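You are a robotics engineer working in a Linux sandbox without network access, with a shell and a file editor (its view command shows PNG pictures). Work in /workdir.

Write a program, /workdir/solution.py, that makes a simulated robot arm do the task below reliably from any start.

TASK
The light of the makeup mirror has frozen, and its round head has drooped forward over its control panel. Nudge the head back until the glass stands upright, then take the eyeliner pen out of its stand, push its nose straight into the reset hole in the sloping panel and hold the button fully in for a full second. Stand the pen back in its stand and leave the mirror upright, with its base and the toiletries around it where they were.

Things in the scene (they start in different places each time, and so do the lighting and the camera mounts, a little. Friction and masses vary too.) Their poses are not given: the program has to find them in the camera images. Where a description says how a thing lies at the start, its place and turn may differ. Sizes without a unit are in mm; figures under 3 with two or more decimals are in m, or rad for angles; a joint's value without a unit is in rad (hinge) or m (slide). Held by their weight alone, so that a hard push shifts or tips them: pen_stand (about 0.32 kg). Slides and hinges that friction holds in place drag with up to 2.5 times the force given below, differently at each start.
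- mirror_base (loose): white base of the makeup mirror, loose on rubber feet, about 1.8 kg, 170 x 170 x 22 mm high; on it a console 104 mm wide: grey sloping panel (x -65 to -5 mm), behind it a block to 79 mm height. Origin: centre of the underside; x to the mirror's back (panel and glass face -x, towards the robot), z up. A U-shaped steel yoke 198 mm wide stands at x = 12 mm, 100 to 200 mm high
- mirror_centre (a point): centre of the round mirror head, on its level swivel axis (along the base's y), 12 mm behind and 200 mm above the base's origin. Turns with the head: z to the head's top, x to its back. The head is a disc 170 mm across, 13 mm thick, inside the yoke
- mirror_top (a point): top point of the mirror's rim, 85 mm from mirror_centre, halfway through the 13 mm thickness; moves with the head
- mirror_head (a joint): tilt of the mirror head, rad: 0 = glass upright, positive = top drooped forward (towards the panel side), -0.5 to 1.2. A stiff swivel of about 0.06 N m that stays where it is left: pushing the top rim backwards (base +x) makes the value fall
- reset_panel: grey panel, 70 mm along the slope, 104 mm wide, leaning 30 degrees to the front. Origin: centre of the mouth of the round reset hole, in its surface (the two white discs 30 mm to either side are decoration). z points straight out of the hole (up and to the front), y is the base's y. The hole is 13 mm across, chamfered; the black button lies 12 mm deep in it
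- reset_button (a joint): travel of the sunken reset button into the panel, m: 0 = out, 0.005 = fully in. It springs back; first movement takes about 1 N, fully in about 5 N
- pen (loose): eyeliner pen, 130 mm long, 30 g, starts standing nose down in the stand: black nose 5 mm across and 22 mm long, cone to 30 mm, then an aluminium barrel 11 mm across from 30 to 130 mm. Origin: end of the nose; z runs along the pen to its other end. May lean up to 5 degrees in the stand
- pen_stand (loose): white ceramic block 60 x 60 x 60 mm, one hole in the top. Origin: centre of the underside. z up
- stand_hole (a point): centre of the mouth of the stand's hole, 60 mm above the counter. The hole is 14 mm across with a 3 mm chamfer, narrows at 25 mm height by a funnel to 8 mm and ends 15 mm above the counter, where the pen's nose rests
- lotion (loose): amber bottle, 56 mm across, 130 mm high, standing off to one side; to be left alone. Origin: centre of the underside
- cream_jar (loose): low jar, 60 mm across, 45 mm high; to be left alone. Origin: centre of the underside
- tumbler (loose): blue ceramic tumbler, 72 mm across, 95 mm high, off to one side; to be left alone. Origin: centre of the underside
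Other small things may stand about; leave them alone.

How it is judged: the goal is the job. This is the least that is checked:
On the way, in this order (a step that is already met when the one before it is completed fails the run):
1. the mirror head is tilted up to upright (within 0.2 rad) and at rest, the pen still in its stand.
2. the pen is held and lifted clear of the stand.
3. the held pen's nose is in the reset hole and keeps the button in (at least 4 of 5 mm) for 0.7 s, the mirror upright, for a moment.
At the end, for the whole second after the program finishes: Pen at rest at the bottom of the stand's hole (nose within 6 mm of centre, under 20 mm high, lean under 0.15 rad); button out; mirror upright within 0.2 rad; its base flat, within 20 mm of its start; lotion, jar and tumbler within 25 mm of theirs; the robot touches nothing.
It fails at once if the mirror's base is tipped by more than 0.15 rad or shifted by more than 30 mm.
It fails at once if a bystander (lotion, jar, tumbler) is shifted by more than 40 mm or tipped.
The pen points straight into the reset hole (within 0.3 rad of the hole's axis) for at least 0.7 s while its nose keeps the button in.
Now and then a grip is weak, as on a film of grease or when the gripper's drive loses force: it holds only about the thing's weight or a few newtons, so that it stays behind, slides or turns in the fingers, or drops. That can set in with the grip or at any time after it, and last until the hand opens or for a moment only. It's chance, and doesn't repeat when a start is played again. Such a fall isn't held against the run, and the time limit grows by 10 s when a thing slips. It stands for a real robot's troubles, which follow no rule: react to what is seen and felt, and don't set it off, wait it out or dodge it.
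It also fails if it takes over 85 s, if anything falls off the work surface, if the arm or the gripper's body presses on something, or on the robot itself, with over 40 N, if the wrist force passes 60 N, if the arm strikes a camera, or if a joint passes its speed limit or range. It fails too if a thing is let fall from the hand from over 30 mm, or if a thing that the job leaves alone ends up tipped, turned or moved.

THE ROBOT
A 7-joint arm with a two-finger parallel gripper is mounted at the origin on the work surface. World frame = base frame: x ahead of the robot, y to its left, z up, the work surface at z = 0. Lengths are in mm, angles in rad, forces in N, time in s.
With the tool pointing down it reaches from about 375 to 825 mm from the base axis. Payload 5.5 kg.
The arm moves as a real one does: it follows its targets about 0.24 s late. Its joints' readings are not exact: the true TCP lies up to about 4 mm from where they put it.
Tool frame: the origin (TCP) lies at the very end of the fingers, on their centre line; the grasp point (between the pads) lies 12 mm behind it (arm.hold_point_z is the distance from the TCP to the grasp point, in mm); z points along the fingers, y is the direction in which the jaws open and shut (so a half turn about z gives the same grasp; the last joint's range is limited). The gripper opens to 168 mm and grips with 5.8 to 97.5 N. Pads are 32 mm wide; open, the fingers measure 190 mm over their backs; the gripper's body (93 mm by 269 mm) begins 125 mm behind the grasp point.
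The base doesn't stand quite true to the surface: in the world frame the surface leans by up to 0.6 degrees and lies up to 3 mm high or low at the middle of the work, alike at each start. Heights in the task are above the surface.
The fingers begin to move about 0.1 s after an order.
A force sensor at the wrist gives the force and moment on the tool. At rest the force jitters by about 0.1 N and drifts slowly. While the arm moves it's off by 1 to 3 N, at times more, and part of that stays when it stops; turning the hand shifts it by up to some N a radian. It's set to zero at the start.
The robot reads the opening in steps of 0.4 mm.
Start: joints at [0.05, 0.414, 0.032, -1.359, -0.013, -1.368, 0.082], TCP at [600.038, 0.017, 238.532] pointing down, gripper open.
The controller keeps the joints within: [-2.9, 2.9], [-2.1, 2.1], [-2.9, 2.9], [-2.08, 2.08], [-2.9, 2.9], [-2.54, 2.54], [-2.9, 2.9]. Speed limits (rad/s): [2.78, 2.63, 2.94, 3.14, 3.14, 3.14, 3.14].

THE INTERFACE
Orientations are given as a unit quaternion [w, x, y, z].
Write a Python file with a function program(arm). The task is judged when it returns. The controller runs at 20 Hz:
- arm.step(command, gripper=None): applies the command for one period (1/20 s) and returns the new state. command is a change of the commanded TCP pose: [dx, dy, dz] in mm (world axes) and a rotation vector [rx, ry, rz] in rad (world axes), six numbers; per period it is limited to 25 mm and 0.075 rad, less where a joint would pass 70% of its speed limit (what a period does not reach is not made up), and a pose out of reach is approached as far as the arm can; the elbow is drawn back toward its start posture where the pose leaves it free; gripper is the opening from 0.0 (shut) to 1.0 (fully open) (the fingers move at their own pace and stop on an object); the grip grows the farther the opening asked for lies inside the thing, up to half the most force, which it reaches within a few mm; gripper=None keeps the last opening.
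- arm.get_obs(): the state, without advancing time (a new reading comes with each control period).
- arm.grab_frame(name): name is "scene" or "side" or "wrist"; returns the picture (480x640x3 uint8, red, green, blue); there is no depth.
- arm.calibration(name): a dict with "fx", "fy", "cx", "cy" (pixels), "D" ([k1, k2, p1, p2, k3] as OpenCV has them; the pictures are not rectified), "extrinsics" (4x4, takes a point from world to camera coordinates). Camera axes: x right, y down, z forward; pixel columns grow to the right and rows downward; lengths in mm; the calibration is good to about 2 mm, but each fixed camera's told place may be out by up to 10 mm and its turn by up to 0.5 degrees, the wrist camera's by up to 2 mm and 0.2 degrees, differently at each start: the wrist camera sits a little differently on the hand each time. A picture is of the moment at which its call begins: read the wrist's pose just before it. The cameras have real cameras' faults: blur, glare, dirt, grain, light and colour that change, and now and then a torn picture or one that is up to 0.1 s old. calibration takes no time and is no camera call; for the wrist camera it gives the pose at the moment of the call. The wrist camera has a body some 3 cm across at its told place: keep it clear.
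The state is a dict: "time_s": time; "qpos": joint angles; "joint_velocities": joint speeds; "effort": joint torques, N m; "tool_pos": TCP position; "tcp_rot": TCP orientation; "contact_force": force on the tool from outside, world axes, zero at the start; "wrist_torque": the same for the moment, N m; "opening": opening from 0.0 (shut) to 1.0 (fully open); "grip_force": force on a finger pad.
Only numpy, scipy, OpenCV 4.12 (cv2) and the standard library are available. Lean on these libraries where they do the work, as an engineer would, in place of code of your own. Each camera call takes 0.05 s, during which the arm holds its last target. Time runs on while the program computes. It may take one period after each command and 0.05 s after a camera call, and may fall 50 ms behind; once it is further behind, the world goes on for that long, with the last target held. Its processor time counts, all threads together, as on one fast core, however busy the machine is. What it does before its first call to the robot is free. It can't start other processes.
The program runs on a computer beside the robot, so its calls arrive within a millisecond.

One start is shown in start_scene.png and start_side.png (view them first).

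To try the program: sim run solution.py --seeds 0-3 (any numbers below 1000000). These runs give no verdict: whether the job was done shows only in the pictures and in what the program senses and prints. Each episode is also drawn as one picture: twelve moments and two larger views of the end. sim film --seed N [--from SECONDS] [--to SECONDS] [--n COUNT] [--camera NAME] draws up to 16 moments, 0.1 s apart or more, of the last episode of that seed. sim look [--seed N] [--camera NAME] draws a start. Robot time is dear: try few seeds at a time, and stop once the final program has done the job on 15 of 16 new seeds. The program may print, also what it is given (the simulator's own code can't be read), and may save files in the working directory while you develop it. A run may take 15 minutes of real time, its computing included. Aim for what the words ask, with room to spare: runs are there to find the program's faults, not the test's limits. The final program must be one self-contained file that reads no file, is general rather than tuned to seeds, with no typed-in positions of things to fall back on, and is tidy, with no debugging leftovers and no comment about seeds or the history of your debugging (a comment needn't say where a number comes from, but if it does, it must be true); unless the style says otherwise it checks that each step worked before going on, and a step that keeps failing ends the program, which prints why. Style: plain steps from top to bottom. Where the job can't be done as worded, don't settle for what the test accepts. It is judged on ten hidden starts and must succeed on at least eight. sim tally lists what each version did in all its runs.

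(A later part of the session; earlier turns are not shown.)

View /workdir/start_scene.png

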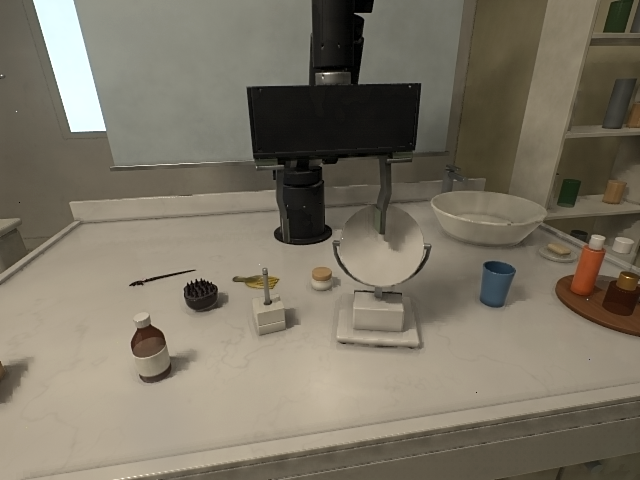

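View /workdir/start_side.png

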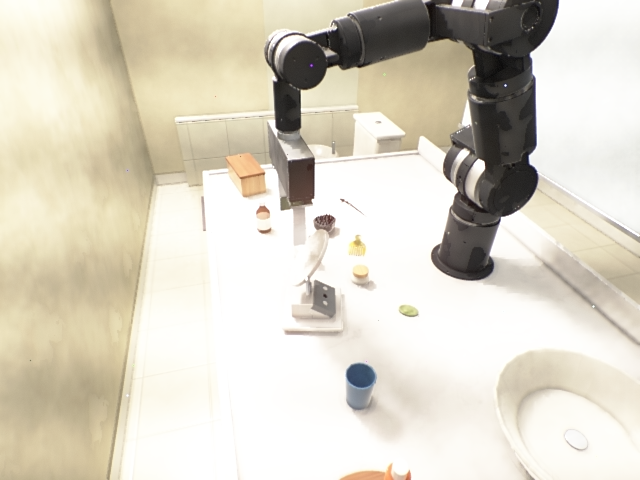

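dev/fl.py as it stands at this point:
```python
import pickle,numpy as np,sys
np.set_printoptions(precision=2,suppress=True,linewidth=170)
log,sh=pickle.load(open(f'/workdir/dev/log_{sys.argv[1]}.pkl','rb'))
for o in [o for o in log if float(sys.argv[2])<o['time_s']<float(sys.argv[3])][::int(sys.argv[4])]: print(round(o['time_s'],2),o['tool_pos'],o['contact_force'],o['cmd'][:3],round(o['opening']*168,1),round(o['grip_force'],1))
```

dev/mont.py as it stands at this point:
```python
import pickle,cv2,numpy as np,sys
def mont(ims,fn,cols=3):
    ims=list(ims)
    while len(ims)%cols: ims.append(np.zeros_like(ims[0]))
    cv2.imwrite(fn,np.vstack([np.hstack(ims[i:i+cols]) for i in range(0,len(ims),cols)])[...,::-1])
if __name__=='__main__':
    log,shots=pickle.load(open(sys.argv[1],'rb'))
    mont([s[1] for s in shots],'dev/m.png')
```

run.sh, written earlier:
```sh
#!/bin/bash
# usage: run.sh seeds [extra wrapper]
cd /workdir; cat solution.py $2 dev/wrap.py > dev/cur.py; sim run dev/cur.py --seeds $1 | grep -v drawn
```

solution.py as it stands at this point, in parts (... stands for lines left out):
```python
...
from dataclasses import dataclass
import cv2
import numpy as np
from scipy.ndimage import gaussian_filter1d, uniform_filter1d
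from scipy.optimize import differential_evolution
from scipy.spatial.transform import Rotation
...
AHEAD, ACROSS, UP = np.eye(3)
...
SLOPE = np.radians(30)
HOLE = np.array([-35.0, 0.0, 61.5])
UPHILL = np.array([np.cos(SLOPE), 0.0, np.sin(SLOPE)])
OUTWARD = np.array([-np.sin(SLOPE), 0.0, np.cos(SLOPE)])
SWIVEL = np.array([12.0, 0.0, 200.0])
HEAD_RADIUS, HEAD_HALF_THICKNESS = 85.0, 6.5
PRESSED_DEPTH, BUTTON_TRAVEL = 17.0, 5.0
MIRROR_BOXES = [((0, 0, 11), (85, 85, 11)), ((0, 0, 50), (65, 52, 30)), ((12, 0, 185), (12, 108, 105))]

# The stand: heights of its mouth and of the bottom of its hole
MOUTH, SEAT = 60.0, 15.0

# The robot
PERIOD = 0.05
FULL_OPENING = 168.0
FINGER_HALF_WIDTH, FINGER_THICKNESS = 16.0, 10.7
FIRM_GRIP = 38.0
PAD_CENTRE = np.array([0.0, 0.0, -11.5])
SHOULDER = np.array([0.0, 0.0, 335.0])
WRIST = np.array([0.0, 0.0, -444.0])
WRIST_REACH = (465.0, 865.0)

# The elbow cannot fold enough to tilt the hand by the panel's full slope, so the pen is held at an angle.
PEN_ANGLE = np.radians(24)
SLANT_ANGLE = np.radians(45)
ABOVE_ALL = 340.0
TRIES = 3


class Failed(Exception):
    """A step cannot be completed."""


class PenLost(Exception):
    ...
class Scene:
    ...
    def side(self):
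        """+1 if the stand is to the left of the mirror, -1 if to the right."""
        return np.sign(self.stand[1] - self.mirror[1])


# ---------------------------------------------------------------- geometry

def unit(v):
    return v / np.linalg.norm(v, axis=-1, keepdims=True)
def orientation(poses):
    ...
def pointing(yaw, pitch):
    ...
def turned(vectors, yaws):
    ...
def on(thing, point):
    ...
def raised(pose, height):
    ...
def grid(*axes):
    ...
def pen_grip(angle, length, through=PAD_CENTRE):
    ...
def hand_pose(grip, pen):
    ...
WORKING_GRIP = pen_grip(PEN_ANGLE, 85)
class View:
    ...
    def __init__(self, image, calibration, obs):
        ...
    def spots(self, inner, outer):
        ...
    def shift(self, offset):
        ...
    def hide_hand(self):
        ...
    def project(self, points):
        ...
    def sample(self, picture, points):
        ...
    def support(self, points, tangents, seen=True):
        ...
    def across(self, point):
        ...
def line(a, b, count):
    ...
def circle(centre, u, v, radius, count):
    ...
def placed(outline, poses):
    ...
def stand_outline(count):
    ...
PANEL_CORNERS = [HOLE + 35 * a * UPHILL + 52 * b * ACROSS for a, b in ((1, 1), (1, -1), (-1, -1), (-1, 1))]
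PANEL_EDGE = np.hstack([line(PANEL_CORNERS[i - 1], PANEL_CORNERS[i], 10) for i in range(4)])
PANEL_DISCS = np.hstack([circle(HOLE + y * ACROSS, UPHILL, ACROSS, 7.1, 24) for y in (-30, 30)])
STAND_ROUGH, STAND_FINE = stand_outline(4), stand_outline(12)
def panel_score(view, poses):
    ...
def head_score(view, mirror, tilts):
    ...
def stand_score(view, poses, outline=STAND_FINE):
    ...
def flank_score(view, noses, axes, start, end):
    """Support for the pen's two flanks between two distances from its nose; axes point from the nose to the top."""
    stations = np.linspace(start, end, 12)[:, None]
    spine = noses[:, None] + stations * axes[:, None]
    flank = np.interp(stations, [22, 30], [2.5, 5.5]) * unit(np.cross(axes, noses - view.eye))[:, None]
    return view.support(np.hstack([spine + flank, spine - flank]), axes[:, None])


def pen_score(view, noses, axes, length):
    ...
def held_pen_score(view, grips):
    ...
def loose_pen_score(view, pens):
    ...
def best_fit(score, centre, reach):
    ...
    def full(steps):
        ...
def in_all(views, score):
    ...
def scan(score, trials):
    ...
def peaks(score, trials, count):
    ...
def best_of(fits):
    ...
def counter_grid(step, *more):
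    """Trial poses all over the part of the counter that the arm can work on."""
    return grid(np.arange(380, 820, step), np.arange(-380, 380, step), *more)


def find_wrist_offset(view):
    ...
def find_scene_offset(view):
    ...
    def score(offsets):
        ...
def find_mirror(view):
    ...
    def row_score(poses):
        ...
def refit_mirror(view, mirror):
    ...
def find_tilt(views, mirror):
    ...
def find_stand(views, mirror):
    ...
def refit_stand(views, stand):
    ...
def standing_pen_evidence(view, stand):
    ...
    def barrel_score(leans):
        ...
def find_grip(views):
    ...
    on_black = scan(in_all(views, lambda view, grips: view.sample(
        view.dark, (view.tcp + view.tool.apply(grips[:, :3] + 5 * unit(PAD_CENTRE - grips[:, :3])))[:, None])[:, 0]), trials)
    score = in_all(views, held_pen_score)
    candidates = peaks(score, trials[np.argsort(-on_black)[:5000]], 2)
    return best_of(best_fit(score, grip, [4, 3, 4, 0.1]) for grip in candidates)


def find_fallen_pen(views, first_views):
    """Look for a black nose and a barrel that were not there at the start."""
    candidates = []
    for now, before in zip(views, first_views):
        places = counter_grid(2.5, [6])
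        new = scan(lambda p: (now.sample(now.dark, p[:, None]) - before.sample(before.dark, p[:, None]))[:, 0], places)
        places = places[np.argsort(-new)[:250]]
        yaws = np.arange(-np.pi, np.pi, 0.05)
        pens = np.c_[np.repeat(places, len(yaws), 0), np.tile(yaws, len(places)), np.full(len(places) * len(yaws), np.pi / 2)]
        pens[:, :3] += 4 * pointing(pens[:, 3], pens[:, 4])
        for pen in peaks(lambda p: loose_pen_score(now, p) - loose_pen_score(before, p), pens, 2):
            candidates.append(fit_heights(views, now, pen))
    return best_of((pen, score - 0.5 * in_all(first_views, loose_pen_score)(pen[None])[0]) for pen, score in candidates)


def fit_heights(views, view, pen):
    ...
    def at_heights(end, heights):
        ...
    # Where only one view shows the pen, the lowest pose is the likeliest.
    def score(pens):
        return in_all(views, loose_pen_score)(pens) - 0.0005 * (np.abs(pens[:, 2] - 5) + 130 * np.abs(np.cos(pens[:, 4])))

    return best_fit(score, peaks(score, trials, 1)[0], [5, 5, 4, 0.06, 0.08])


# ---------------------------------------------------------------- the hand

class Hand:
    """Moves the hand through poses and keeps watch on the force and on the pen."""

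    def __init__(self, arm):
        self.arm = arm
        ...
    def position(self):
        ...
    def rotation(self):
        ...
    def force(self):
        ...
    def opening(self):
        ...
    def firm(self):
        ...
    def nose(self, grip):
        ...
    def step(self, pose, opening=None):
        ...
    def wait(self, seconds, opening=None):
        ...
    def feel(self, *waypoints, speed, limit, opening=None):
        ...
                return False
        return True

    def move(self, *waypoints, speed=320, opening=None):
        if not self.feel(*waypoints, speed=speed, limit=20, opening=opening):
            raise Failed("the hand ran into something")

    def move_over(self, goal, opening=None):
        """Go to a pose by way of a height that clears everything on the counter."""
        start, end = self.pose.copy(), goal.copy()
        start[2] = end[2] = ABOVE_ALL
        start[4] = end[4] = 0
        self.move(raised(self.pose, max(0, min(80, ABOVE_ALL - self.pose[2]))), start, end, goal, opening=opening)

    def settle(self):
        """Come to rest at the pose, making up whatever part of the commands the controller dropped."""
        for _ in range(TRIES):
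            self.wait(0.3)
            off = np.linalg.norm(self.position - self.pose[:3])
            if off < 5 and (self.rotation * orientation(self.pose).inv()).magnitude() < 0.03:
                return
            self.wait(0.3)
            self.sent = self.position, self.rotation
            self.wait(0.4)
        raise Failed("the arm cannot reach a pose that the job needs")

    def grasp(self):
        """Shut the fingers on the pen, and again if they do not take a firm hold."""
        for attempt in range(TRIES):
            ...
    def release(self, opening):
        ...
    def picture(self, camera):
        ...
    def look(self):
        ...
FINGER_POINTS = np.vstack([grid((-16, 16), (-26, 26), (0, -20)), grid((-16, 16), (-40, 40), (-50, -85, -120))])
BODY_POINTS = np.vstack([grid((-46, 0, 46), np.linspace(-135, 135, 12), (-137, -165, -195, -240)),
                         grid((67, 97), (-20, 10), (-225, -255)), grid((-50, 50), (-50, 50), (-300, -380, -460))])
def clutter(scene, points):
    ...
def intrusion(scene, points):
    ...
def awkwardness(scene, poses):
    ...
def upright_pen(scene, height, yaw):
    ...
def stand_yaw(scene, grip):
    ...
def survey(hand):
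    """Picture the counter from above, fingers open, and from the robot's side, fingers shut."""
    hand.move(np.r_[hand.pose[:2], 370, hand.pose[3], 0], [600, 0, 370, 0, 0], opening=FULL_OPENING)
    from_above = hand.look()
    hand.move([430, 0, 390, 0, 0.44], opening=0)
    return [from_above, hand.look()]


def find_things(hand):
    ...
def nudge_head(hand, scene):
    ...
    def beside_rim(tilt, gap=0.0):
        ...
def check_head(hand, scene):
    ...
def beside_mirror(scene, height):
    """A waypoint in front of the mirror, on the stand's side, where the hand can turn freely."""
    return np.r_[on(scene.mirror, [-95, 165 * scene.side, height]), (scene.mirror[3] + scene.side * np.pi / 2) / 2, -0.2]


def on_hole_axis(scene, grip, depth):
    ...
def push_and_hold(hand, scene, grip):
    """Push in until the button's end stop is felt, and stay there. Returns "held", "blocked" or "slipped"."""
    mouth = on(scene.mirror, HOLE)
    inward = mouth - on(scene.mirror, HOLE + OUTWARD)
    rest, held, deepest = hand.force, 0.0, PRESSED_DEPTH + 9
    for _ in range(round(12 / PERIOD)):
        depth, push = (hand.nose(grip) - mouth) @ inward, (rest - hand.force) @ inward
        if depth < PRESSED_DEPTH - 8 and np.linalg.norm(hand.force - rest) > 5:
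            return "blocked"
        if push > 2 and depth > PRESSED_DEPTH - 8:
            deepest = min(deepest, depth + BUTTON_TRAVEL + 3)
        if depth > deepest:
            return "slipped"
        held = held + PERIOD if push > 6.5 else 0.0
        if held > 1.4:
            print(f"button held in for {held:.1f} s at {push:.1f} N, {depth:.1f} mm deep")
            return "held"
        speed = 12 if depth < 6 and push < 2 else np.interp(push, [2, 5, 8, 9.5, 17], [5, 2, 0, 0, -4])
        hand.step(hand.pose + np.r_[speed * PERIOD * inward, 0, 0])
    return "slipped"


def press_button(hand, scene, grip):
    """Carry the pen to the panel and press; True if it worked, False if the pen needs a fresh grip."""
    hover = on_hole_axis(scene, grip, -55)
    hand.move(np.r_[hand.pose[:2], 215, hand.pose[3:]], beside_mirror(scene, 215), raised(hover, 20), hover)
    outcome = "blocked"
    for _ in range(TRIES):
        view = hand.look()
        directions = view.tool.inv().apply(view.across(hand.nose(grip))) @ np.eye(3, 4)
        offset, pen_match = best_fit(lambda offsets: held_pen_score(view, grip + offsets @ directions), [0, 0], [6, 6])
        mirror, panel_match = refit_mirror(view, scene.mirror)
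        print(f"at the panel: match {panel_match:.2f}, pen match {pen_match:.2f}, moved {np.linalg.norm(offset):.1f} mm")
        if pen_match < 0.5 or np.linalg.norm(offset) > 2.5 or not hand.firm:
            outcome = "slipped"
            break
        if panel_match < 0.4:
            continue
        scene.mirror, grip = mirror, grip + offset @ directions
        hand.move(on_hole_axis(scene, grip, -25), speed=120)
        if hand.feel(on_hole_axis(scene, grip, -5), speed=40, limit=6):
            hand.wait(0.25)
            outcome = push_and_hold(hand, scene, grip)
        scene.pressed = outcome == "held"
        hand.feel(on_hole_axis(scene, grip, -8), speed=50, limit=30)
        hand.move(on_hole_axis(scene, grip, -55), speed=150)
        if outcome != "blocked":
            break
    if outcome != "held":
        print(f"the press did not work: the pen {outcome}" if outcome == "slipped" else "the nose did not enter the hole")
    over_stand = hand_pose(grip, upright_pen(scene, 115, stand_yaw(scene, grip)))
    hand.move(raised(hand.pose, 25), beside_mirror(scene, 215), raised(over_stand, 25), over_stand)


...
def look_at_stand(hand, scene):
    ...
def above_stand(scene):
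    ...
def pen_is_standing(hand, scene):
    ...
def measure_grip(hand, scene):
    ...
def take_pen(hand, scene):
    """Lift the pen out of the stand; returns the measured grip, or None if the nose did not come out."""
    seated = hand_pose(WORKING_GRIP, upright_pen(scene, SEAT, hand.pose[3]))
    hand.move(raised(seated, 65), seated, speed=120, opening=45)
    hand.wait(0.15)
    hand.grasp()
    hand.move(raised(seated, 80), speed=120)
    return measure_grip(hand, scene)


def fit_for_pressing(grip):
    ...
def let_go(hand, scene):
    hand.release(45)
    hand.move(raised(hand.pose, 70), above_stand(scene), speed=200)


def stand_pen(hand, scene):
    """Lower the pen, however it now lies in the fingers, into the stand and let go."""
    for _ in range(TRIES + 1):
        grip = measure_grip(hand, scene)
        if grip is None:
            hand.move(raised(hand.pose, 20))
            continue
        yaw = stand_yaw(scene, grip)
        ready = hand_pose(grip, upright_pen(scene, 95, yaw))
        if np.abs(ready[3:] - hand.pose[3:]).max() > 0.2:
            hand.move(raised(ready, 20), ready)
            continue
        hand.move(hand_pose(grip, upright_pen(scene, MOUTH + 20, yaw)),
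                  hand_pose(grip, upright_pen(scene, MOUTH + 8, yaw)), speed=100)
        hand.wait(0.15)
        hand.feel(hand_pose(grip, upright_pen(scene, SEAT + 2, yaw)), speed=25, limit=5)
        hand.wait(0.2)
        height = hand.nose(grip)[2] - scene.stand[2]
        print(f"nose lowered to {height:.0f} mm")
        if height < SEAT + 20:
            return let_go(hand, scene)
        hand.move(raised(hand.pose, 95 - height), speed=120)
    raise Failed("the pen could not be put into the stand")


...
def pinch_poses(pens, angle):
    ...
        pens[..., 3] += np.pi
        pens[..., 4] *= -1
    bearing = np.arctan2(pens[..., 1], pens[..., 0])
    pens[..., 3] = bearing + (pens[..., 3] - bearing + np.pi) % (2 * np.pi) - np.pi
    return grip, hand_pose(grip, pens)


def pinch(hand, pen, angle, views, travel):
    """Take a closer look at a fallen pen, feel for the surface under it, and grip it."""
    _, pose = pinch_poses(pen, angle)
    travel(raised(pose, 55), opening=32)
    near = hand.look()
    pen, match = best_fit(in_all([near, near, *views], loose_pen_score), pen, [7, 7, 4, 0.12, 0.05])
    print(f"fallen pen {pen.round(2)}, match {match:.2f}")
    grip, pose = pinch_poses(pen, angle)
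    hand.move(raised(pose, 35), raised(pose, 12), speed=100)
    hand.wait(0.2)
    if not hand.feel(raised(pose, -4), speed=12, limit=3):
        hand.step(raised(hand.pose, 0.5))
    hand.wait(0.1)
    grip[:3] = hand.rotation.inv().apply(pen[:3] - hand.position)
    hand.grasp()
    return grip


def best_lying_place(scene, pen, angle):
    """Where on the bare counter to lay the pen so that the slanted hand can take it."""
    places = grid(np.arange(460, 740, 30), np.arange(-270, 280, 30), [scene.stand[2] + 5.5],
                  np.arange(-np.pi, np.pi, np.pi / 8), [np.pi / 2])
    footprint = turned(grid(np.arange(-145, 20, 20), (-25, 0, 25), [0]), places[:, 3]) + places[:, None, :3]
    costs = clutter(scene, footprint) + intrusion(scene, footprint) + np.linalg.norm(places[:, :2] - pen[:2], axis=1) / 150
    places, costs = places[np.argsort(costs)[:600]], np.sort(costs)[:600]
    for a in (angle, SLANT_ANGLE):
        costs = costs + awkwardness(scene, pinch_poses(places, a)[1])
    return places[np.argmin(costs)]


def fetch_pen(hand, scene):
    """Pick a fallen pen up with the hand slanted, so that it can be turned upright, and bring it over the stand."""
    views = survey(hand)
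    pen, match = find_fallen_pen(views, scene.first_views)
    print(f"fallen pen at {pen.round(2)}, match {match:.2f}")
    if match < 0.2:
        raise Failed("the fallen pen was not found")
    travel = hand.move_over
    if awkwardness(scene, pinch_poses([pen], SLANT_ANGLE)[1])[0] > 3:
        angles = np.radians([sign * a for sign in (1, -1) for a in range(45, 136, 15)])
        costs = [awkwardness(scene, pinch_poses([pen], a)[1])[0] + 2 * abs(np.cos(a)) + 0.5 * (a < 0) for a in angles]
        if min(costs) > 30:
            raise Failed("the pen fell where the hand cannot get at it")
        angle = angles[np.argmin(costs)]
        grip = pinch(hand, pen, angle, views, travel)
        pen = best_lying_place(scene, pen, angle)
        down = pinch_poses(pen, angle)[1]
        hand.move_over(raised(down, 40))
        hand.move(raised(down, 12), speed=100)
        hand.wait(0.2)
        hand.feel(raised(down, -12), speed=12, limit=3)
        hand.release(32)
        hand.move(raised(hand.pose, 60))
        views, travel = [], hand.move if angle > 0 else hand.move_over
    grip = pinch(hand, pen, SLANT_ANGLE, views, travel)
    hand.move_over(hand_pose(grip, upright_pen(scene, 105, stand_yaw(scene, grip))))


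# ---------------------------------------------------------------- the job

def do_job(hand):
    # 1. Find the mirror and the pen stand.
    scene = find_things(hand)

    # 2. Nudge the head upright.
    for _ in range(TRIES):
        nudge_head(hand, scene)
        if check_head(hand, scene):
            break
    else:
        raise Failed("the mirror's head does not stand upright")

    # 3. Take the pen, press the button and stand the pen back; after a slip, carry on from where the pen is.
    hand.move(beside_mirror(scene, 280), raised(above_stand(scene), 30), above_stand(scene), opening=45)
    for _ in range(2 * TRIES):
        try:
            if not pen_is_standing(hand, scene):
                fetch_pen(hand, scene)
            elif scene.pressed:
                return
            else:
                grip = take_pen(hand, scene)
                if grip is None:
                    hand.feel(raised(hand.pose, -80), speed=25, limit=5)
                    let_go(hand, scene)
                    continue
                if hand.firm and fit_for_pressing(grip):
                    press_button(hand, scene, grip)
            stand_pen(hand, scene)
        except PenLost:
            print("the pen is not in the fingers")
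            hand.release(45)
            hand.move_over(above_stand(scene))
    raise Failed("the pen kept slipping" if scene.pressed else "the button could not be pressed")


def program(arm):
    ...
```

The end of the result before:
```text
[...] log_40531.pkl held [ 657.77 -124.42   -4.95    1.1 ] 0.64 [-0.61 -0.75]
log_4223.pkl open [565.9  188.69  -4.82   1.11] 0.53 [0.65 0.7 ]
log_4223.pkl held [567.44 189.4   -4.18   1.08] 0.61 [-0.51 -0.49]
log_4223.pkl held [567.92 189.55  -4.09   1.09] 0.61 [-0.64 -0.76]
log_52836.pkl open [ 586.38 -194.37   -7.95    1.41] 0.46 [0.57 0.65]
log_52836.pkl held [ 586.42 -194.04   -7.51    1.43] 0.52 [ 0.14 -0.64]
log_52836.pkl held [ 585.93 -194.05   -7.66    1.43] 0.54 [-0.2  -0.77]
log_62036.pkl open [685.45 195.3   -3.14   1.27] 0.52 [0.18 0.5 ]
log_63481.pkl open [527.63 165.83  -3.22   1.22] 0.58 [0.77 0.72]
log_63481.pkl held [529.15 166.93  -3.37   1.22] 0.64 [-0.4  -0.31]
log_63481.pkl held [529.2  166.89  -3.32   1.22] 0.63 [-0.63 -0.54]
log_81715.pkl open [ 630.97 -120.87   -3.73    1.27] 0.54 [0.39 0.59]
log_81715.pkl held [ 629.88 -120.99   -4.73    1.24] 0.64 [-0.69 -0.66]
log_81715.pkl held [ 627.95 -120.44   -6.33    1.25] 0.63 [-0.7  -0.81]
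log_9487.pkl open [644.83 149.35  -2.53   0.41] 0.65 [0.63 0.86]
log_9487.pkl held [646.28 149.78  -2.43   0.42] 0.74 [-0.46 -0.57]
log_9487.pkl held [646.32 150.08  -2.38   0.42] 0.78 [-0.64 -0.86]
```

```bash
cd /workdir/dev; cat > drop.tpl <<'E'


_job = program
def program(arm):
    class D:
        t0 = None; n = 0; delay = None
        def __getattr__(s, k): return getattr(arm, k)
        def grab_frame(s, n):
            im = arm.grab_frame(n)
            if s.delay is None: s.delay = DELAYS[int(im.sum()) % len(DELAYS)]
            return im
        def step(s, c, gripper=None):
            o = arm.get_obs()
            if s.t0 is None and o['grip_force'] > 30: s.t0 = o['time_s']
            if s.t0 and o['time_s'] > s.t0 + s.delay and s.n <= 7:
                if s.n == 0: print("INJECTED DROP", s.delay, o['tool_pos'])
                gripper = 0.09 if s.n < 7 else 0.0; s.n += 1
            return arm.step(c, gripper)
    _job(D())
E
mk(){ sed "s/DELAYS/[$1]/g" drop.tpl > drop.py; }; mk "2.3,2.7,3.0,3.3"; ./run.sh 6,10,11,12 dev/drop.py
```

```text
seed 6: ran (31.64 s, 1.59 s of it while the program computed)
  peaks (forces smoothed over 0.04 s; joint_speed as a share of its limit): {'wrist_N': 45.91, 'joint_speed': 0.53}
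  printed:
    [3.1] mirror match 0.88, tilt 0.48 (match 0.32), stand match 0.45
    [9.0] head tilt 0.05 (match 0.38, panel 0.82)
    [11.7] evidence that the pen is in the stand: 0.33
    [15.2] grip [35.51  0.02 65.33  0.41], match 0.81
    [15.7] INJECTED DROP 2.3 [679.96 187.89 188.35]
    [16.2] the pen is not in the fingers
    [19.2] evidence that the pen is in the stand: -0.84
    [24.1] fallen pen at [651.24 137.18   4.3    0.81   1.57], match 0.70
    [26.9] fallen pen [650.39 136.33   5.75   0.8    1.61], match 0.71
    [30.3] stopped: the hand ran into something
    [30.3] LOG 62036
seed 10: stopped at 28.57 s: the force at the wrist passed 60 N (28.57 s, 1.59 s of it while the program computed)
  peaks (forces smoothed over 0.04 s; joint_speed as a share of its limit): {'wrist_N': 69.05, 'joint_speed': 0.51}
  printed:
    [3.1] mirror match 0.93, tilt 0.52 (match 0.42), stand match 0.66
    [9.1] head tilt 0.03 (match 0.39, panel 0.85)
    [11.4] evidence that the pen is in the stand: 0.61
    [15.0] grip [34.5   0.04 62.94  0.41], match 0.78
    [16.4] INJECTED DROP 3.3 [453.36  75.07 203.49]
    [17.0] the pen is not in the fingers
    [20.4] evidence that the pen is in the stand: -0.84
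    [25.3] fallen pen at [519.25  58.61  -1.99   2.89   1.65], match 0.45
    [27.9] fallen pen [518.94  57.09   1.93   2.91   1.69], match 0.58
seed 11: ran (27.05 s, 1.65 s of it while the program computed)
  peaks (forces smoothed over 0.04 s; joint_speed as a share of its limit): {'wrist_N': 3.11, 'joint_speed': 0.51}
  printed:
    [3.1] mirror match 0.91, tilt 0.59 (match 0.41), stand match 0.59
    [9.3] head tilt 0.00 (match 0.39, panel 0.85)
    [11.7] evidence that the pen is in the stand: 0.59
    [15.3] grip [30.74  0.08 60.6   0.34], match 0.70
    [16.7] INJECTED DROP 3.3 [440.79  41.81 207.02]
    [17.2] the pen is not in the fingers
    [20.8] evidence that the pen is in the stand: -0.61
    [25.7] fallen pen at [582.82 129.98  68.98   1.12   1.14], match 0.37
    [25.7] stopped: the pen fell where the hand cannot get at it
    [25.7] LOG 28635
seed 12: ran (26.69 s, 1.59 s of it while the program computed)
  peaks (forces smoothed over 0.04 s; joint_speed as a share of its limit): {'wrist_N': 3.15, 'joint_speed': 0.53}
  printed:
    [3.1] mirror match 0.94, tilt 0.71 (match 0.32), stand match 0.54
    [9.5] head tilt 0.03 (match 0.34, panel 0.91)
    [12.2] evidence that the pen is in the stand: 0.66
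    [15.7] grip [35.5   0.15 65.28  0.41], match 0.91
    [16.6] INJECTED DROP 2.7 [568.21 146.63 217.83]
    [17.1] the pen is not in the fingers
    [20.5] evidence that the pen is in the stand: -0.68
    [25.3] fallen pen at [469.8  -17.58   4.69   0.97   1.58], match 0.38
    [25.3] stopped: the pen fell where the hand cannot get at it
    [25.3] LOG 1805
4 run
```

```bash
cd /workdir/dev; ls -t ../pics | head -4; python3 fl.py 62036 26.8 30.5 2; python3 - <<'E'
import pickle,cv2,numpy as np,glob
from mont import mont
ims=[]
for t in (62036,28635,1805):
    log,sh=pickle.load(open(f'log_{t}.pkl','rb'))
    W=[s for s in sh if s[0]=='wrist' and s[3]['time_s']>21][:2]+[[s for s in sh if s[0]=='scene'][-1]]
    ims+=[(s[1]*(230/np.percentile(s[1],98))).clip(0,255).astype(np.uint8) for s in W]
mont(ims,'m.png')
E
cd ..; sim film --seed 10 --from 25.5 --to 28.6 --n 8 --camera wrist; sim film --seed 6 --from 26 --to 31 --n 12 --camera scene
```

View /workdir/dev/m.png

```text
film_36_12.png
film_36_11.png
film_36_10.png
film_36_6.png
26.94 [599.86  82.08  54.25] [-0.56  0.07  0.06] [-0.04 -0.   -0.71] 32.1 0.0
27.04 [599.77  82.11  53.59] [-0.51 -0.06  0.64] [-0.11 -0.   -2.14] 32.1 0.0
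27.14 [599.79  82.77  52.02] [0.24 0.31 0.6 ] [-0.16 -0.   -3.57] 32.1 0.0
27.24 [599.3   84.3   48.33] [-0.57  0.37  1.28] [-0.16 -0.   -5.  ] 32.1 0.0
27.34 [598.76  84.83  42.58] [-0.78 -0.36  1.31] [-0.09 -0.   -5.  ] 32.1 0.0
27.44 [598.34  83.71  34.93] [-0.45  0.18 -0.  ] [-0.02 -0.   -3.62] 32.1 0.0
27.54 [597.91  82.33  26.3 ] [-0.84  0.52 -0.48] [ 0.    0.   -2.19] 32.1 0.0
27.64 [597.68  81.68  18.45] [-0.03  0.09 -0.39] [ 0.    0.   -0.76] 32.1 0.0
27.74 [597.61  81.73  12.76] [-1.43 -0.02 -0.6 ] [0. 0. 0.] 32.1 0.0
27.84 [597.76  81.86   9.78] [-1.03  0.28 -0.38] [0. 0. 0.] 32.1 0.0
27.94 [598.19  81.82   8.86] [-0.5  -0.03  0.07] [0. 0. 0.] 32.1 0.0
28.04 [598.51  81.67   8.69] [-0.39  0.04  0.15] [0. 0. 0.] 32.1 0.0
28.14 [598.6   81.52   8.55] [-0.59 -0.01  0.48] [ 0.    0.   -0.17] 32.1 0.0
28.24 [598.55  81.33   8.27] [-0.54  0.22  0.35] [ 0.    0.   -0.34] 32.1 0.0
28.34 [598.49  81.16   7.83] [0.08 0.33 0.13] [ 0.    0.   -0.51] 32.1 0.0
28.44 [598.45  80.98   7.19] [-0.27  0.37  0.14] [ 0.   0.  -0.6] 32.1 0.0
28.54 [598.43  80.82   6.29] [-0.58 -0.01 -0.13] [ 0.   0.  -0.6] 32.1 0.0
28.64 [598.38  80.67   5.17] [-0.45 -0.12 -0.05] [ 0.   0.  -0.6] 32.1 0.0
28.74 [598.32  80.63   3.99] [-0.53 -0.14 -0.47] [ 0.   0.  -0.6] 32.1 0.0
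28.84 [598.27  81.06   2.83] [-0.15 -0.09  0.08] [ 0.   0.  -0.6] 32.1 0.0
28.94 [598.2   81.47   1.64] [-0.9   0.44 -0.28] [ 0.   0.  -0.6] 32.1 0.0
29.04 [598.2   81.76   0.49] [-0.91 -0.05 -0.15] [ 0.   0.  -0.6] 32.1 0.0
29.14 [598.19  81.81  -0.71] [-0.61 -0.29 -0.14] [ 0.   0.  -0.6] 32.1 0.0
29.24 [598.17  81.86  -1.91] [-0.47 -0.36 -0.24] [ 0.   0.  -0.6] 32.1 0.0
29.34 [598.19  81.84  -2.82] [-4.14  3.11 37.48] [ 0.   0.  -0.6] 32.1 19.0
29.44 [598.2   81.83  -2.84] [-6.5   3.04 41.9 ] [0.  0.  0.5] 32.1 20.9
29.54 [598.2   81.85  -2.82] [-4.8   3.12 38.85] [0. 0. 0.] 32.1 19.3
29.64 [598.2   81.84  -2.8 ] [-3.5   3.35 36.74] [0. 0. 0.] 32.1 18.3
29.74 [598.02  82.38  -2.83] [-7.98  4.96 44.57] [0. 0. 0.] 18.8 22.6
29.84 [598.03  82.45  -2.83] [-5.6   6.4  41.15] [0. 0. 0.] 10.3 49.6
29.94 [598.04  82.44  -2.8 ] [-4.71  6.27 38.68] [0. 0. 0.] 10.3 48.9
30.04 [598.02  82.43  -2.82] [-3.31  6.17 36.59] [0. 0. 0.] 10.3 48.2
30.14 [598.    82.44  -2.81] [-2.18  6.09 34.96] [0.   0.   2.29] 10.3 48.2
30.24 [598.01  82.48  -2.77] [-3.71  5.54 30.68] [0.   0.   6.86] 10.3 48.1
30.34 [596.28  82.1   -1.66] [-0.83  0.34 -0.96] [ -0.38   0.68 -23.14] 10.3 48.7
picture: /workdir/pics/part_0_10.png
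picture: /workdir/pics/part_1_6.png
```

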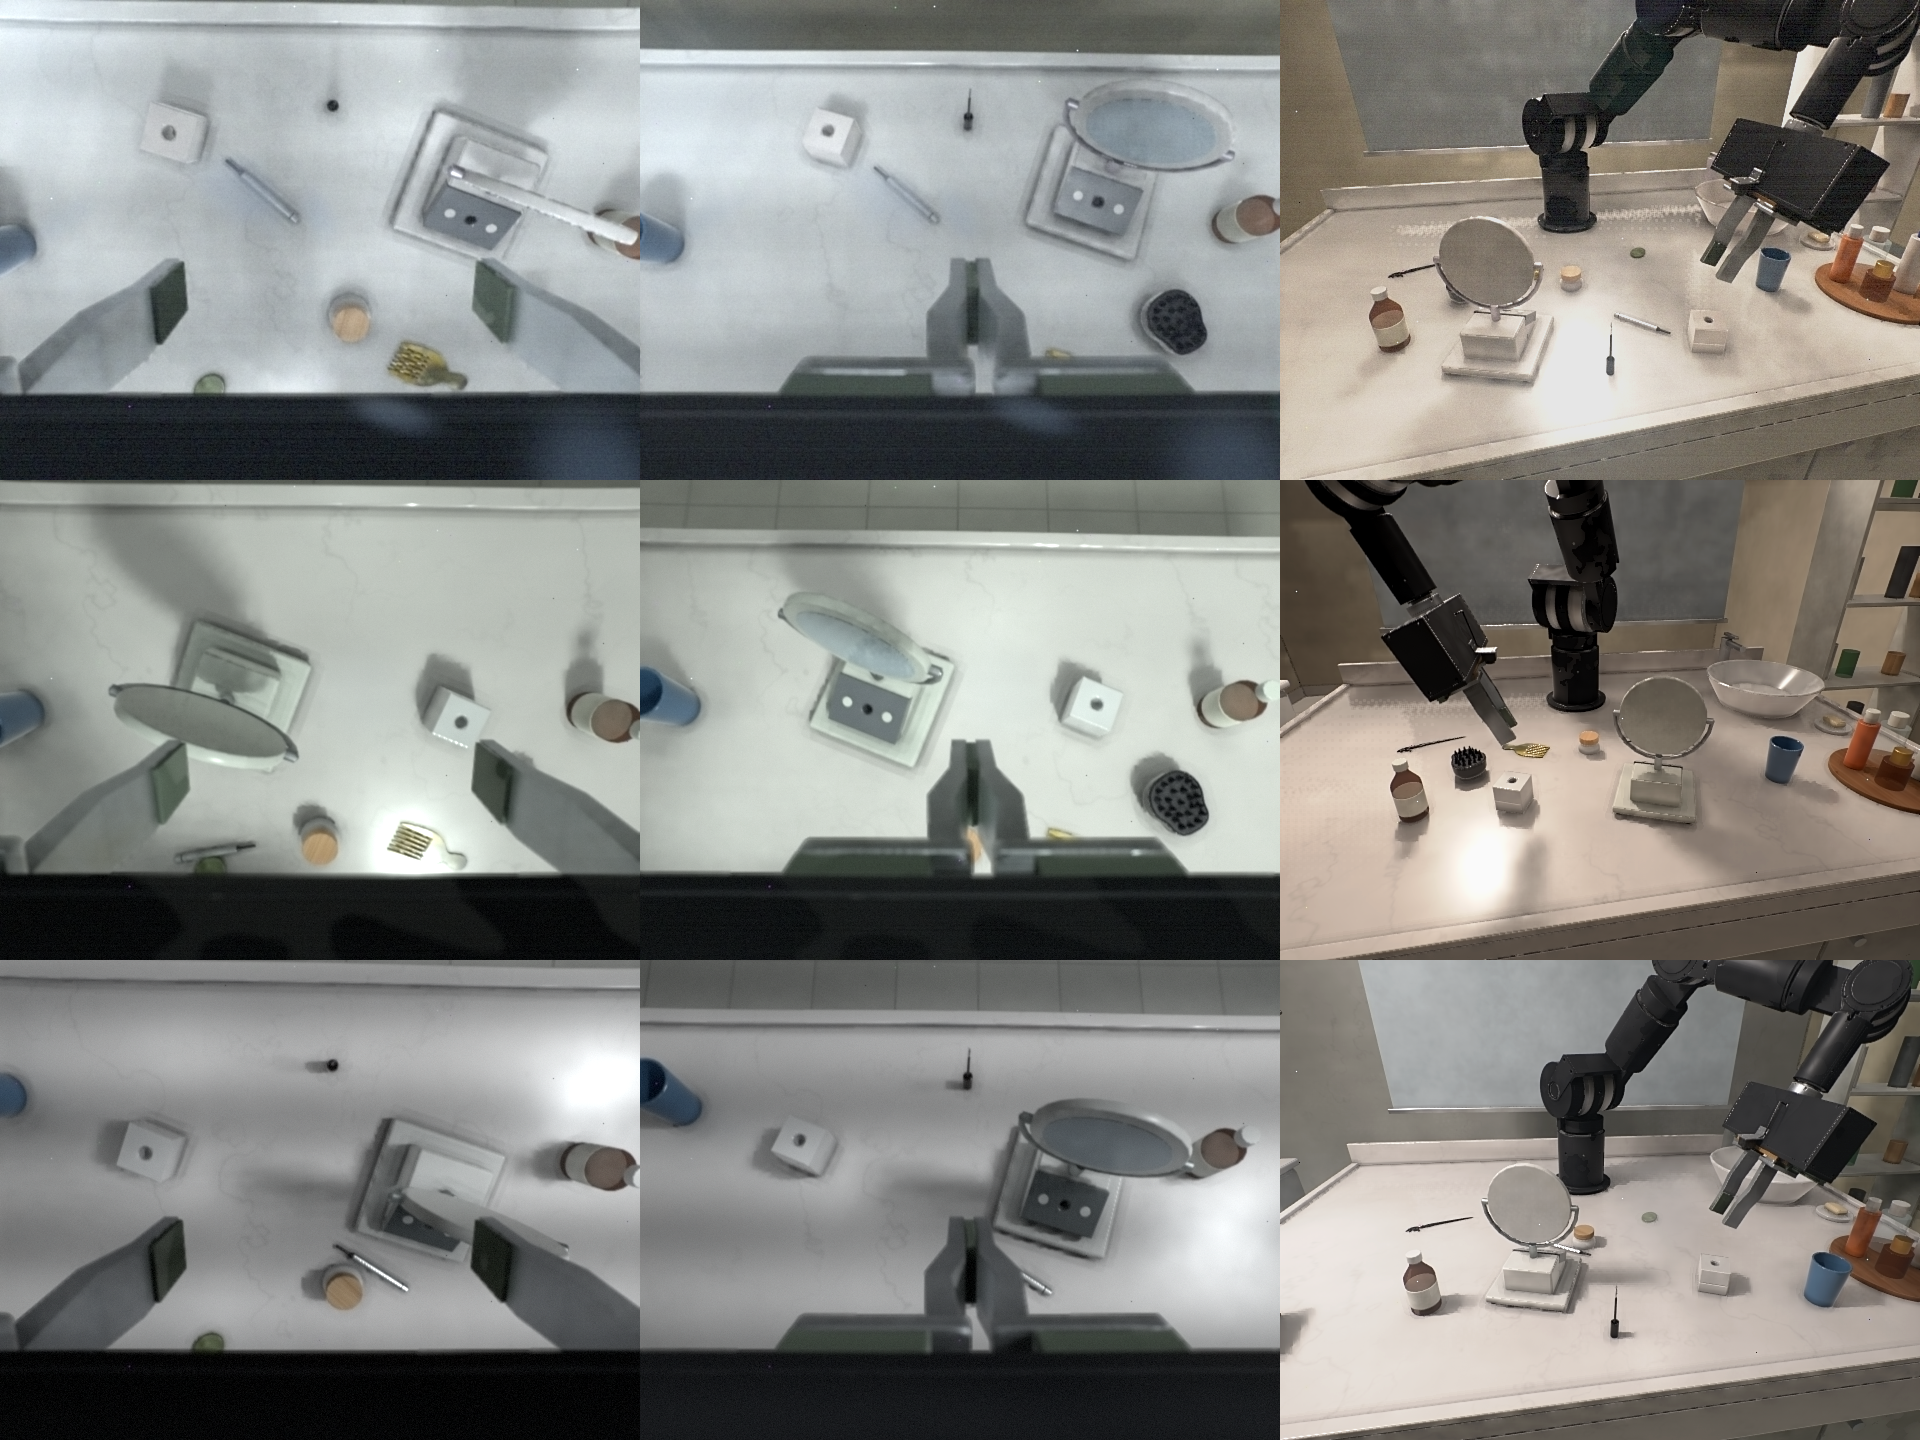

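```bash
cd /workdir; cat > dev/ed.py <<'E'
s=open('/workdir/solution.py').read()
def cut(a,b,new):
    global s
    i=s.index(a);j=s.index(b,i);s=s[:i]+new+s[j:]
def rep(a,b,n=1):
    global s
    assert s.count(a)==n,(a,s.count(a));s=s.replace(a,b)
def save(): open('/workdir/solution.py','w').write(s)
E
cd dev; python3 - <<'E'
from ed import *
rep("ABOVE_ALL = 340.0","ABOVE_ALL = 350.0\nCARRY_HEIGHT = 190.0")
rep("np.arange(380, 820, step)","np.arange(320, 820, step)")
rep("[600, 0, 370, 0, 0]","[550, 0, 370, 0, 0]")
rep("[-95, 165 * scene.side, height]","[-60, 155 * scene.side, height]")
rep("hand.move(np.r_[hand.pose[:2], 215, hand.pose[3:]], beside_mirror(scene, 215), raised(hover, 20), hover)","hand.move(raised(hand.pose, 20), beside_mirror(scene, CARRY_HEIGHT), raised(hover, 15), hover, speed=240)")
rep("hand.move(raised(hand.pose, 25), beside_mirror(scene, 215), raised(over_stand, 25), over_stand)","hand.move(raised(hand.pose, 15), beside_mirror(scene, CARRY_HEIGHT), over_stand, speed=240)")
rep("speed = 12 if depth < 6","speed = 9 if depth < 7")
cut("    def move_over","    def settle",'''    def move_over(self, goal, opening=None):
        """Go to a pose by way of a height that clears everything on the counter."""
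        leave, arrive = (raised(pose, np.clip(250 - pose[2], 0, 100)) for pose in (self.pose, goal))
        start, end = (np.r_[pose[:2], ABOVE_ALL, pose[3], 0] for pose in (self.pose, goal))
        self.move(leave, start, end, arrive, goal, opening=opening)

    def touch_down(self, lowest):
        """Creep down until something is felt, or to the pose `lowest`, and take the weight off again."""
        self.wait(0.2)
        rest = self.force
        if not self.feel(lowest, speed=6, limit=2.5):
            for _ in range(20):
                if np.linalg.norm(self.force - rest) < 2:
                    break
                self.step(raised(self.pose, 0.1))

''')
cut("        hand.move(hand_pose(grip, upright_pen(scene, MOUTH + 20","        height = hand.nose",'''        near, outside, inside, seated = (hand_pose(grip, upright_pen(scene, height, yaw))
                                         for height in (MOUTH + 20, MOUTH + 5, MOUTH - 4, SEAT + 3))
        hand.move(near, outside, speed=80)
        hand.wait(0.15)
        if hand.feel(inside, speed=9, limit=4):
            hand.feel(seated, speed=35, limit=6)
        hand.wait(0.15)
''')
rep("hand.feel(raised(hand.pose, -80), speed=25, limit=5)","hand.feel(raised(hand.pose, -77), speed=15, limit=4)")
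cut("def find_fallen_pen","# ---------------------------------------------------------------- the hand",'''def resting_pen_score(views, floor):
    """A score for loose pens that keeps both ends above the counter and, in doubt, on it."""
    def score(pens):
        ends = pens[:, 2] + np.outer([0, 130], np.cos(pens[:, 4])) - floor - BARREL_RADIUS
        return in_all(views, loose_pen_score)(pens) - np.maximum(0.001 * ends, -0.05 * ends).sum(0)

    return score


def fit_heights(views, view, pen, floor):
    """Slide the pen's two ends along their lines of sight in `view` until all the views agree."""
    heights = floor + BARREL_RADIUS + grid(np.arange(0, 70, 3), np.arange(0, 130, 3))
    noses, tops = (end + ((z - end[2]) / (view.eye[2] - end[2]))[:, None] * (view.eye - end)
                   for end, z in zip((pen[:3], pen[:3] - 130 * pointing(*pen[3:])), heights.T))
    d = unit(noses - tops)
    trials = np.c_[noses, np.arctan2(d[:, 1], d[:, 0]), np.arccos(-d[:, 2])]
    score = resting_pen_score(views, floor)
    return best_fit(score, peaks(score, trials, 1)[0], [5, 5, 4, 0.06, 0.08])


def find_fallen_pen(views, first_views, floor):
    """Look for a black nose and a barrel that were not there at the start."""
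    candidates = []
    yaws = np.arange(-np.pi, np.pi, 0.05)
    places = counter_grid(2.5, [floor + BARREL_RADIUS])
    for now, before in zip(views, first_views):
        darker = scan(lambda p: (now.sample(now.dark, p[:, None]) - before.sample(before.dark, p[:, None]))[:, 0], places)
        spots = places[np.argsort(-darker)[:400]]
        pens = np.c_[np.repeat(spots, len(yaws), 0), np.tile(grid(yaws, [np.pi / 2]), (len(spots), 1))]
        pens[:, :3] += 4 * pointing(pens[:, 3], pens[:, 4])
        for pen in peaks(lambda p: loose_pen_score(now, p) - loose_pen_score(before, p), pens, 2):
            candidates.append(fit_heights(views, now, pen, floor))
    return best_of((pen, score - 0.5 * in_all(first_views, loose_pen_score)(pen[None])[0]) for pen, score in candidates)


''')
rep("MOUTH, SEAT = 60.0, 15.0\n","MOUTH, SEAT = 60.0, 15.0\nBARREL_RADIUS = 5.5\n")
rep("[2.5, 5.5]","[2.5, BARREL_RADIUS]")
rep("[scene.stand[2] + 5.5]","[scene.floor + BARREL_RADIUS]")
rep('''        return np.sign(self.stand[1] - self.mirror[1])
''','''        return np.sign(self.stand[1] - self.mirror[1])

    @property
    def floor(self):
        """The height of the counter."""
        return (self.stand[2] + self.mirror[2]) / 2
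''')
cut("def pinch(hand","def best_lying",'''def pinch(hand, scene, pen, angle, views):
    """From just above a fallen pen: take a closer look, feel for the surface under it, and grip it."""
    near = hand.look()
    pen, _ = best_fit(resting_pen_score([near, near, *views], scene.floor), pen, [8, 8, 4, 0.12, 0.05])
    match = loose_pen_score(near, pen[None])[0]
    print(f"fallen pen close up at {pen.round(2)}, match {match:.2f}")
    if match < 0.3:
        raise PenLost
    grip, pose = pinch_poses(pen, angle)
    hand.move(raised(pose, 35), raised(pose, 8), speed=70)
    hand.touch_down(raised(pose, -4))
    grip[:3] = hand.rotation.inv().apply(pen[:3] - hand.position)
    hand.grasp()
    return grip


''')
cut("def fetch_pen","# ---------------------------------------------------------------- the job",'''def move_into_the_open(hand, scene, pen, views):
    """Pinch a fallen pen in whatever way there is room for, and lay it down again; returns where."""
    angles = np.radians([sign * a for sign in (1, -1) for a in range(45, 136, 15)])
    costs = [awkwardness(scene, pinch_poses([pen], a)[1])[0] + 2 * abs(np.cos(a)) + (a < 0) for a in angles]
    if min(costs) > 30:
        raise Failed("the pen fell where the hand cannot get at it")
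    angle = angles[np.argmin(costs)]
    hand.move_over(raised(pinch_poses(pen, angle)[1], 55), opening=PINCH_OPENING)
    pinch(hand, scene, pen, angle, views)
    place = best_lying_place(scene, pen, angle)
    down = pinch_poses(place, angle)[1]
    hand.move_over(raised(down, 35))
    hand.move(raised(down, 8), speed=70)
    hand.touch_down(raised(down, -4))
    hand.release(PINCH_OPENING)
    return place


def fetch_pen(hand, scene):
    """Pick a fallen pen up with the hand slanted, so that it can be turned upright, and bring it over the stand."""
    views = survey(hand)
    pen, match = find_fallen_pen(views, scene.first_views, scene.floor)
    print(f"fallen pen at {pen.round(2)}, match {match:.2f}")
    if match < 0.2:
        raise Failed("the fallen pen was not found")
    if awkwardness(scene, pinch_poses([pen], SLANT_ANGLE)[1])[0] > 3:
        pen, views = move_into_the_open(hand, scene, pen, views), []
    above = raised(pinch_poses(pen, SLANT_ANGLE)[1], 55)
    if np.linalg.norm(above[:2] - hand.pose[:2]) < 30 and abs(above[3] - hand.pose[3]) < 0.1:
        hand.move(raised(hand.pose, 55), above)
    else:
        hand.move_over(above, opening=PINCH_OPENING)
    grip = pinch(hand, scene, pen, SLANT_ANGLE, views)
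    hand.move_over(hand_pose(grip, upright_pen(scene, 105, stand_yaw(scene, grip))))


''')
rep("SLANT_ANGLE = np.radians(45)\n","SLANT_ANGLE = np.radians(45)\nPICK_OPENING, PINCH_OPENING = 45.0, 30.0\n")
rep("opening=45","opening=PICK_OPENING",2);rep("release(45)","release(PICK_OPENING)",2)
save()
E
cat > t7.py <<'E'
import sys;sys.path.insert(0,'..')
import pickle,glob
import solution
from solution import *
np.set_printoptions(precision=2,suppress=True,linewidth=170)
# nominal routes for extreme layouts: least clearance to the mirror, and reach
log,sh=pickle.load(open('log_62036.pkl','rb'));V=[View(*s[1:]).hide_hand() for s in sh[:2]]
solution.clutter=lambda s,p:0
def clear(sc,poses,held):
    fr=orientation(poses).as_matrix().swapaxes(1,2);pts=np.vstack([FINGER_POINTS*[1,1.2,1],BODY_POINTS]+([WORKING_GRIP[:3]] if held else []))
    loc=(poses[:,None,:3]+pts@fr-sc.mirror[:3])@Rotation.from_euler('z',sc.mirror[3]).as_matrix()
    d=min((np.abs(loc-c)-h).max(-1).min() for c,h in MIRROR_BOXES)
    r=np.linalg.norm(poses[:,:3]+WRIST@fr-SHOULDER,axis=1);return d,r.min(),r.max()
def path(*w):
    w=np.array(w);t=np.linspace(0,len(w)-1,60);return np.array([np.interp(t,np.arange(len(w)),c) for c in w.T]).T
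R=[]
for mx,my,yaw,sx,sy in grid((530,620),(105,225),(-.4,0,.4),(520,700),(-105,-240)):
    sc=Scene(np.array([mx,my,0,yaw]),0,np.array([sx,sy,0,0]),V);g=WORKING_GRIP
    a=above_stand(sc);hv=on_hole_axis(sc,g,-55);ov=hand_pose(g,upright_pen(sc,115,stand_yaw(sc,g)));chk=np.r_[on(sc.mirror,[-90,0,315]),yaw,.3]
    r=[clear(sc,path(chk,beside_mirror(sc,280),raised(a,30),a,raised(a,-80)),0),clear(sc,path(a,raised(a,20),beside_mirror(sc,190),raised(hv,15),hv),1),clear(sc,path(hv,raised(hv,15),beside_mirror(sc,190),ov),1),clear(sc,path(hv,on_hole_axis(sc,g,19)),0),clear(sc,path(hv,on_hole_axis(sc,g+[0,0,0,-.1],19)),0)]
    R.append(r)
R=np.array(R);print(R[...,0].min(0),R[...,1].min(0),R[...,2].max(0))
E
python3 t7.py; mk(){ sed "s/DELAYS/[$1]/g" drop.tpl > drop.py; }; mk "2.3,2.6,2.9"; ./run.sh 6,10,13,14 dev/drop.py
```

```text
[ 6.2   1.97  1.82 25.55 23.49] [519.35 482.16 482.16 479.48 463.19] [857.61 854.47 854.78 624.15 624.15]
seed 6: stopped at 85.00 s: out of time (85.0 s, 2.72 s of it while the program computed)
  peaks (forces smoothed over 0.04 s; joint_speed as a share of its limit): {'wrist_N': 23.55, 'joint_speed': 0.56}
  printed:
    [3.1] mirror match 0.90, tilt 0.52 (match 0.29), stand match 0.54
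    [9.2] head tilt 0.05 (match 0.36, panel 0.79)
    [11.8] evidence that the pen is in the stand: 0.34
    [15.3] grip [35.65  0.01 64.74  0.41], match 0.81
    [16.1] INJECTED DROP 2.6 [662.83 124.08 188.7 ]
    [16.6] the pen is not in the fingers
    [19.9] evidence that the pen is in the stand: -0.83
    [25.0] fallen pen at [635.29  34.61   2.58   1.3    1.57], match 0.79
    [28.2] fallen pen close up at [635.54  34.53   2.47   1.3    1.57], match 0.73
    [43.2] fallen pen close up at [579.46  61.66   2.81  -1.63   1.57], match 0.72
    [54.1] grip [44.66 -0.23 55.5   0.7 ], match 0.81
    [55.7] grip [44.8  -0.1  54.26  0.7 ], match 0.71
    [59.9] nose lowered to 19 mm
    [61.8] evidence that the pen is in the stand: 0.14
    [65.3] grip [36.44  0.   65.01  0.47], match 0.81
    [68.1] at the panel: match 0.96, pen match 0.63, moved 0.0 mm
    [75.6] button held in for 1.4 s at 10.8 N, 20.8 mm deep
    [80.3] grip [36.72  0.02 65.11  0.48], match 0.83
    [84.7] nose lowered to 19 mm
seed 10: stopped at 85.00 s: out of time (85.0 s, 2.63 s of it while the program computed)
  peaks (forces smoothed over 0.04 s; joint_speed as a share of its limit): {'wrist_N': 21.62, 'joint_speed': 0.54}
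  printed:
    [3.1] mirror match 0.93, tilt 0.53 (match 0.45), stand match 0.66
    [9.1] head tilt 0.03 (match 0.41, panel 0.85)
    [11.4] evidence that the pen is in the stand: 0.62
    [14.9] grip [34.44  0.02 62.84  0.41], match 0.78
    [15.4] INJECTED DROP 2.3 [ 574.98 -134.31  179.44]
    [15.9] the pen is not in the fingers
    [18.9] evidence that the pen is in the stand: -0.89
    [24.1] fallen pen at [538.53 -82.5    3.13  -1.05   1.57], match 0.67
    [27.0] fallen pen close up at [538.06 -83.53   3.17  -1.11   1.57], match 0.80
    [42.3] fallen pen close up at [699.16 -90.12   3.27   1.28   1.52], match 0.70
    [51.7] grip [47.35  1.99 46.7   0.85], match 0.74
    [56.0] nose lowered to 19 mm
    [58.0] evidence that the pen is in the stand: 0.68
    [61.6] grip [32.07  0.12 64.59  0.27], match 0.74
    [62.1] grip [33.63  0.13 65.61  0.38], match 0.75
    [66.3] nose lowered to 19 mm
    [68.0] evidence that the pen is in the stand: 0.67
    [71.5] grip [32.87  0.08 64.44  0.32], match 0.73
    [73.9] at the panel: match 0.97, pen match 0.87, moved 0.0 mm
    [80.9] button held in for 1.4 s at 8.7 N, 18.0 mm deep
seed 13: stopped at 85.00 s: out of time (85.0 s, 2.77 s of it while the program computed)
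  peaks (forces smoothed over 0.04 s; joint_speed as a share of its limit): {'wrist_N': 36.5, 'joint_speed': 0.57}
  printed:
    [3.1] mirror match 0.93, tilt 0.71 (match 0.42), stand match 0.62
    [9.7] head tilt 0.04 (match 0.39, panel 0.89)
    [12.3] evidence that the pen is in the stand: 0.40
    [15.9] grip [35.01  0.16 65.03  0.41], match 0.92
    [16.7] INJECTED DROP 2.6 [613.72 145.43 188.94]
    [17.2] the pen is not in the fingers
    [20.4] evidence that the pen is in the stand: -0.90
    [25.6] fallen pen at [575.62  49.83   3.59   1.06   1.57], match 0.84
    [28.6] fallen pen close up at [575.07  51.43   3.57   1.13   1.57], match 0.79
    [44.1] fallen pen close up at [547.2   95.2    5.65  -1.61   1.59], match 0.76
    [55.6] grip [43.97  0.58 57.21  0.52], match 0.87
    [57.6] grip [44.62  0.79 55.47  0.76], match 0.85
    [58.9] grip [44.67  0.81 55.06  0.75], match 0.89
    [63.1] nose lowered to 19 mm
    [65.0] evidence that the pen is in the stand: 0.46
    [68.5] grip [34.15  0.28 66.87  0.42], match 0.92
    [71.3] at the panel: match 0.93, pen match 0.81, moved 1.0 mm
    [78.9] button held in for 1.4 s at 9.8 N, 21.2 mm deep
    [83.6] grip [34.78  0.16 67.58  0.42], match 0.91
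seed 14: ran (10.95 s, 1.4 s of it while the program computed)
  peaks (forces smoothed over 0.04 s; joint_speed as a share of its limit): {'wrist_N': 2.98, 'joint_speed': 0.54}
  printed:
    [3.1] mirror match 0.19, tilt 0.65 (match 0.20), stand match 0.68
    [6.4] mirror match 0.19, tilt 0.60 (match 0.20), stand match 0.68
    [9.7] mirror match 0.19, tilt 0.60 (match 0.20), stand match 0.67
    [9.7] stopped: the mirror and the pen stand were not both found
    [9.7] LOG 27160
4 run
```

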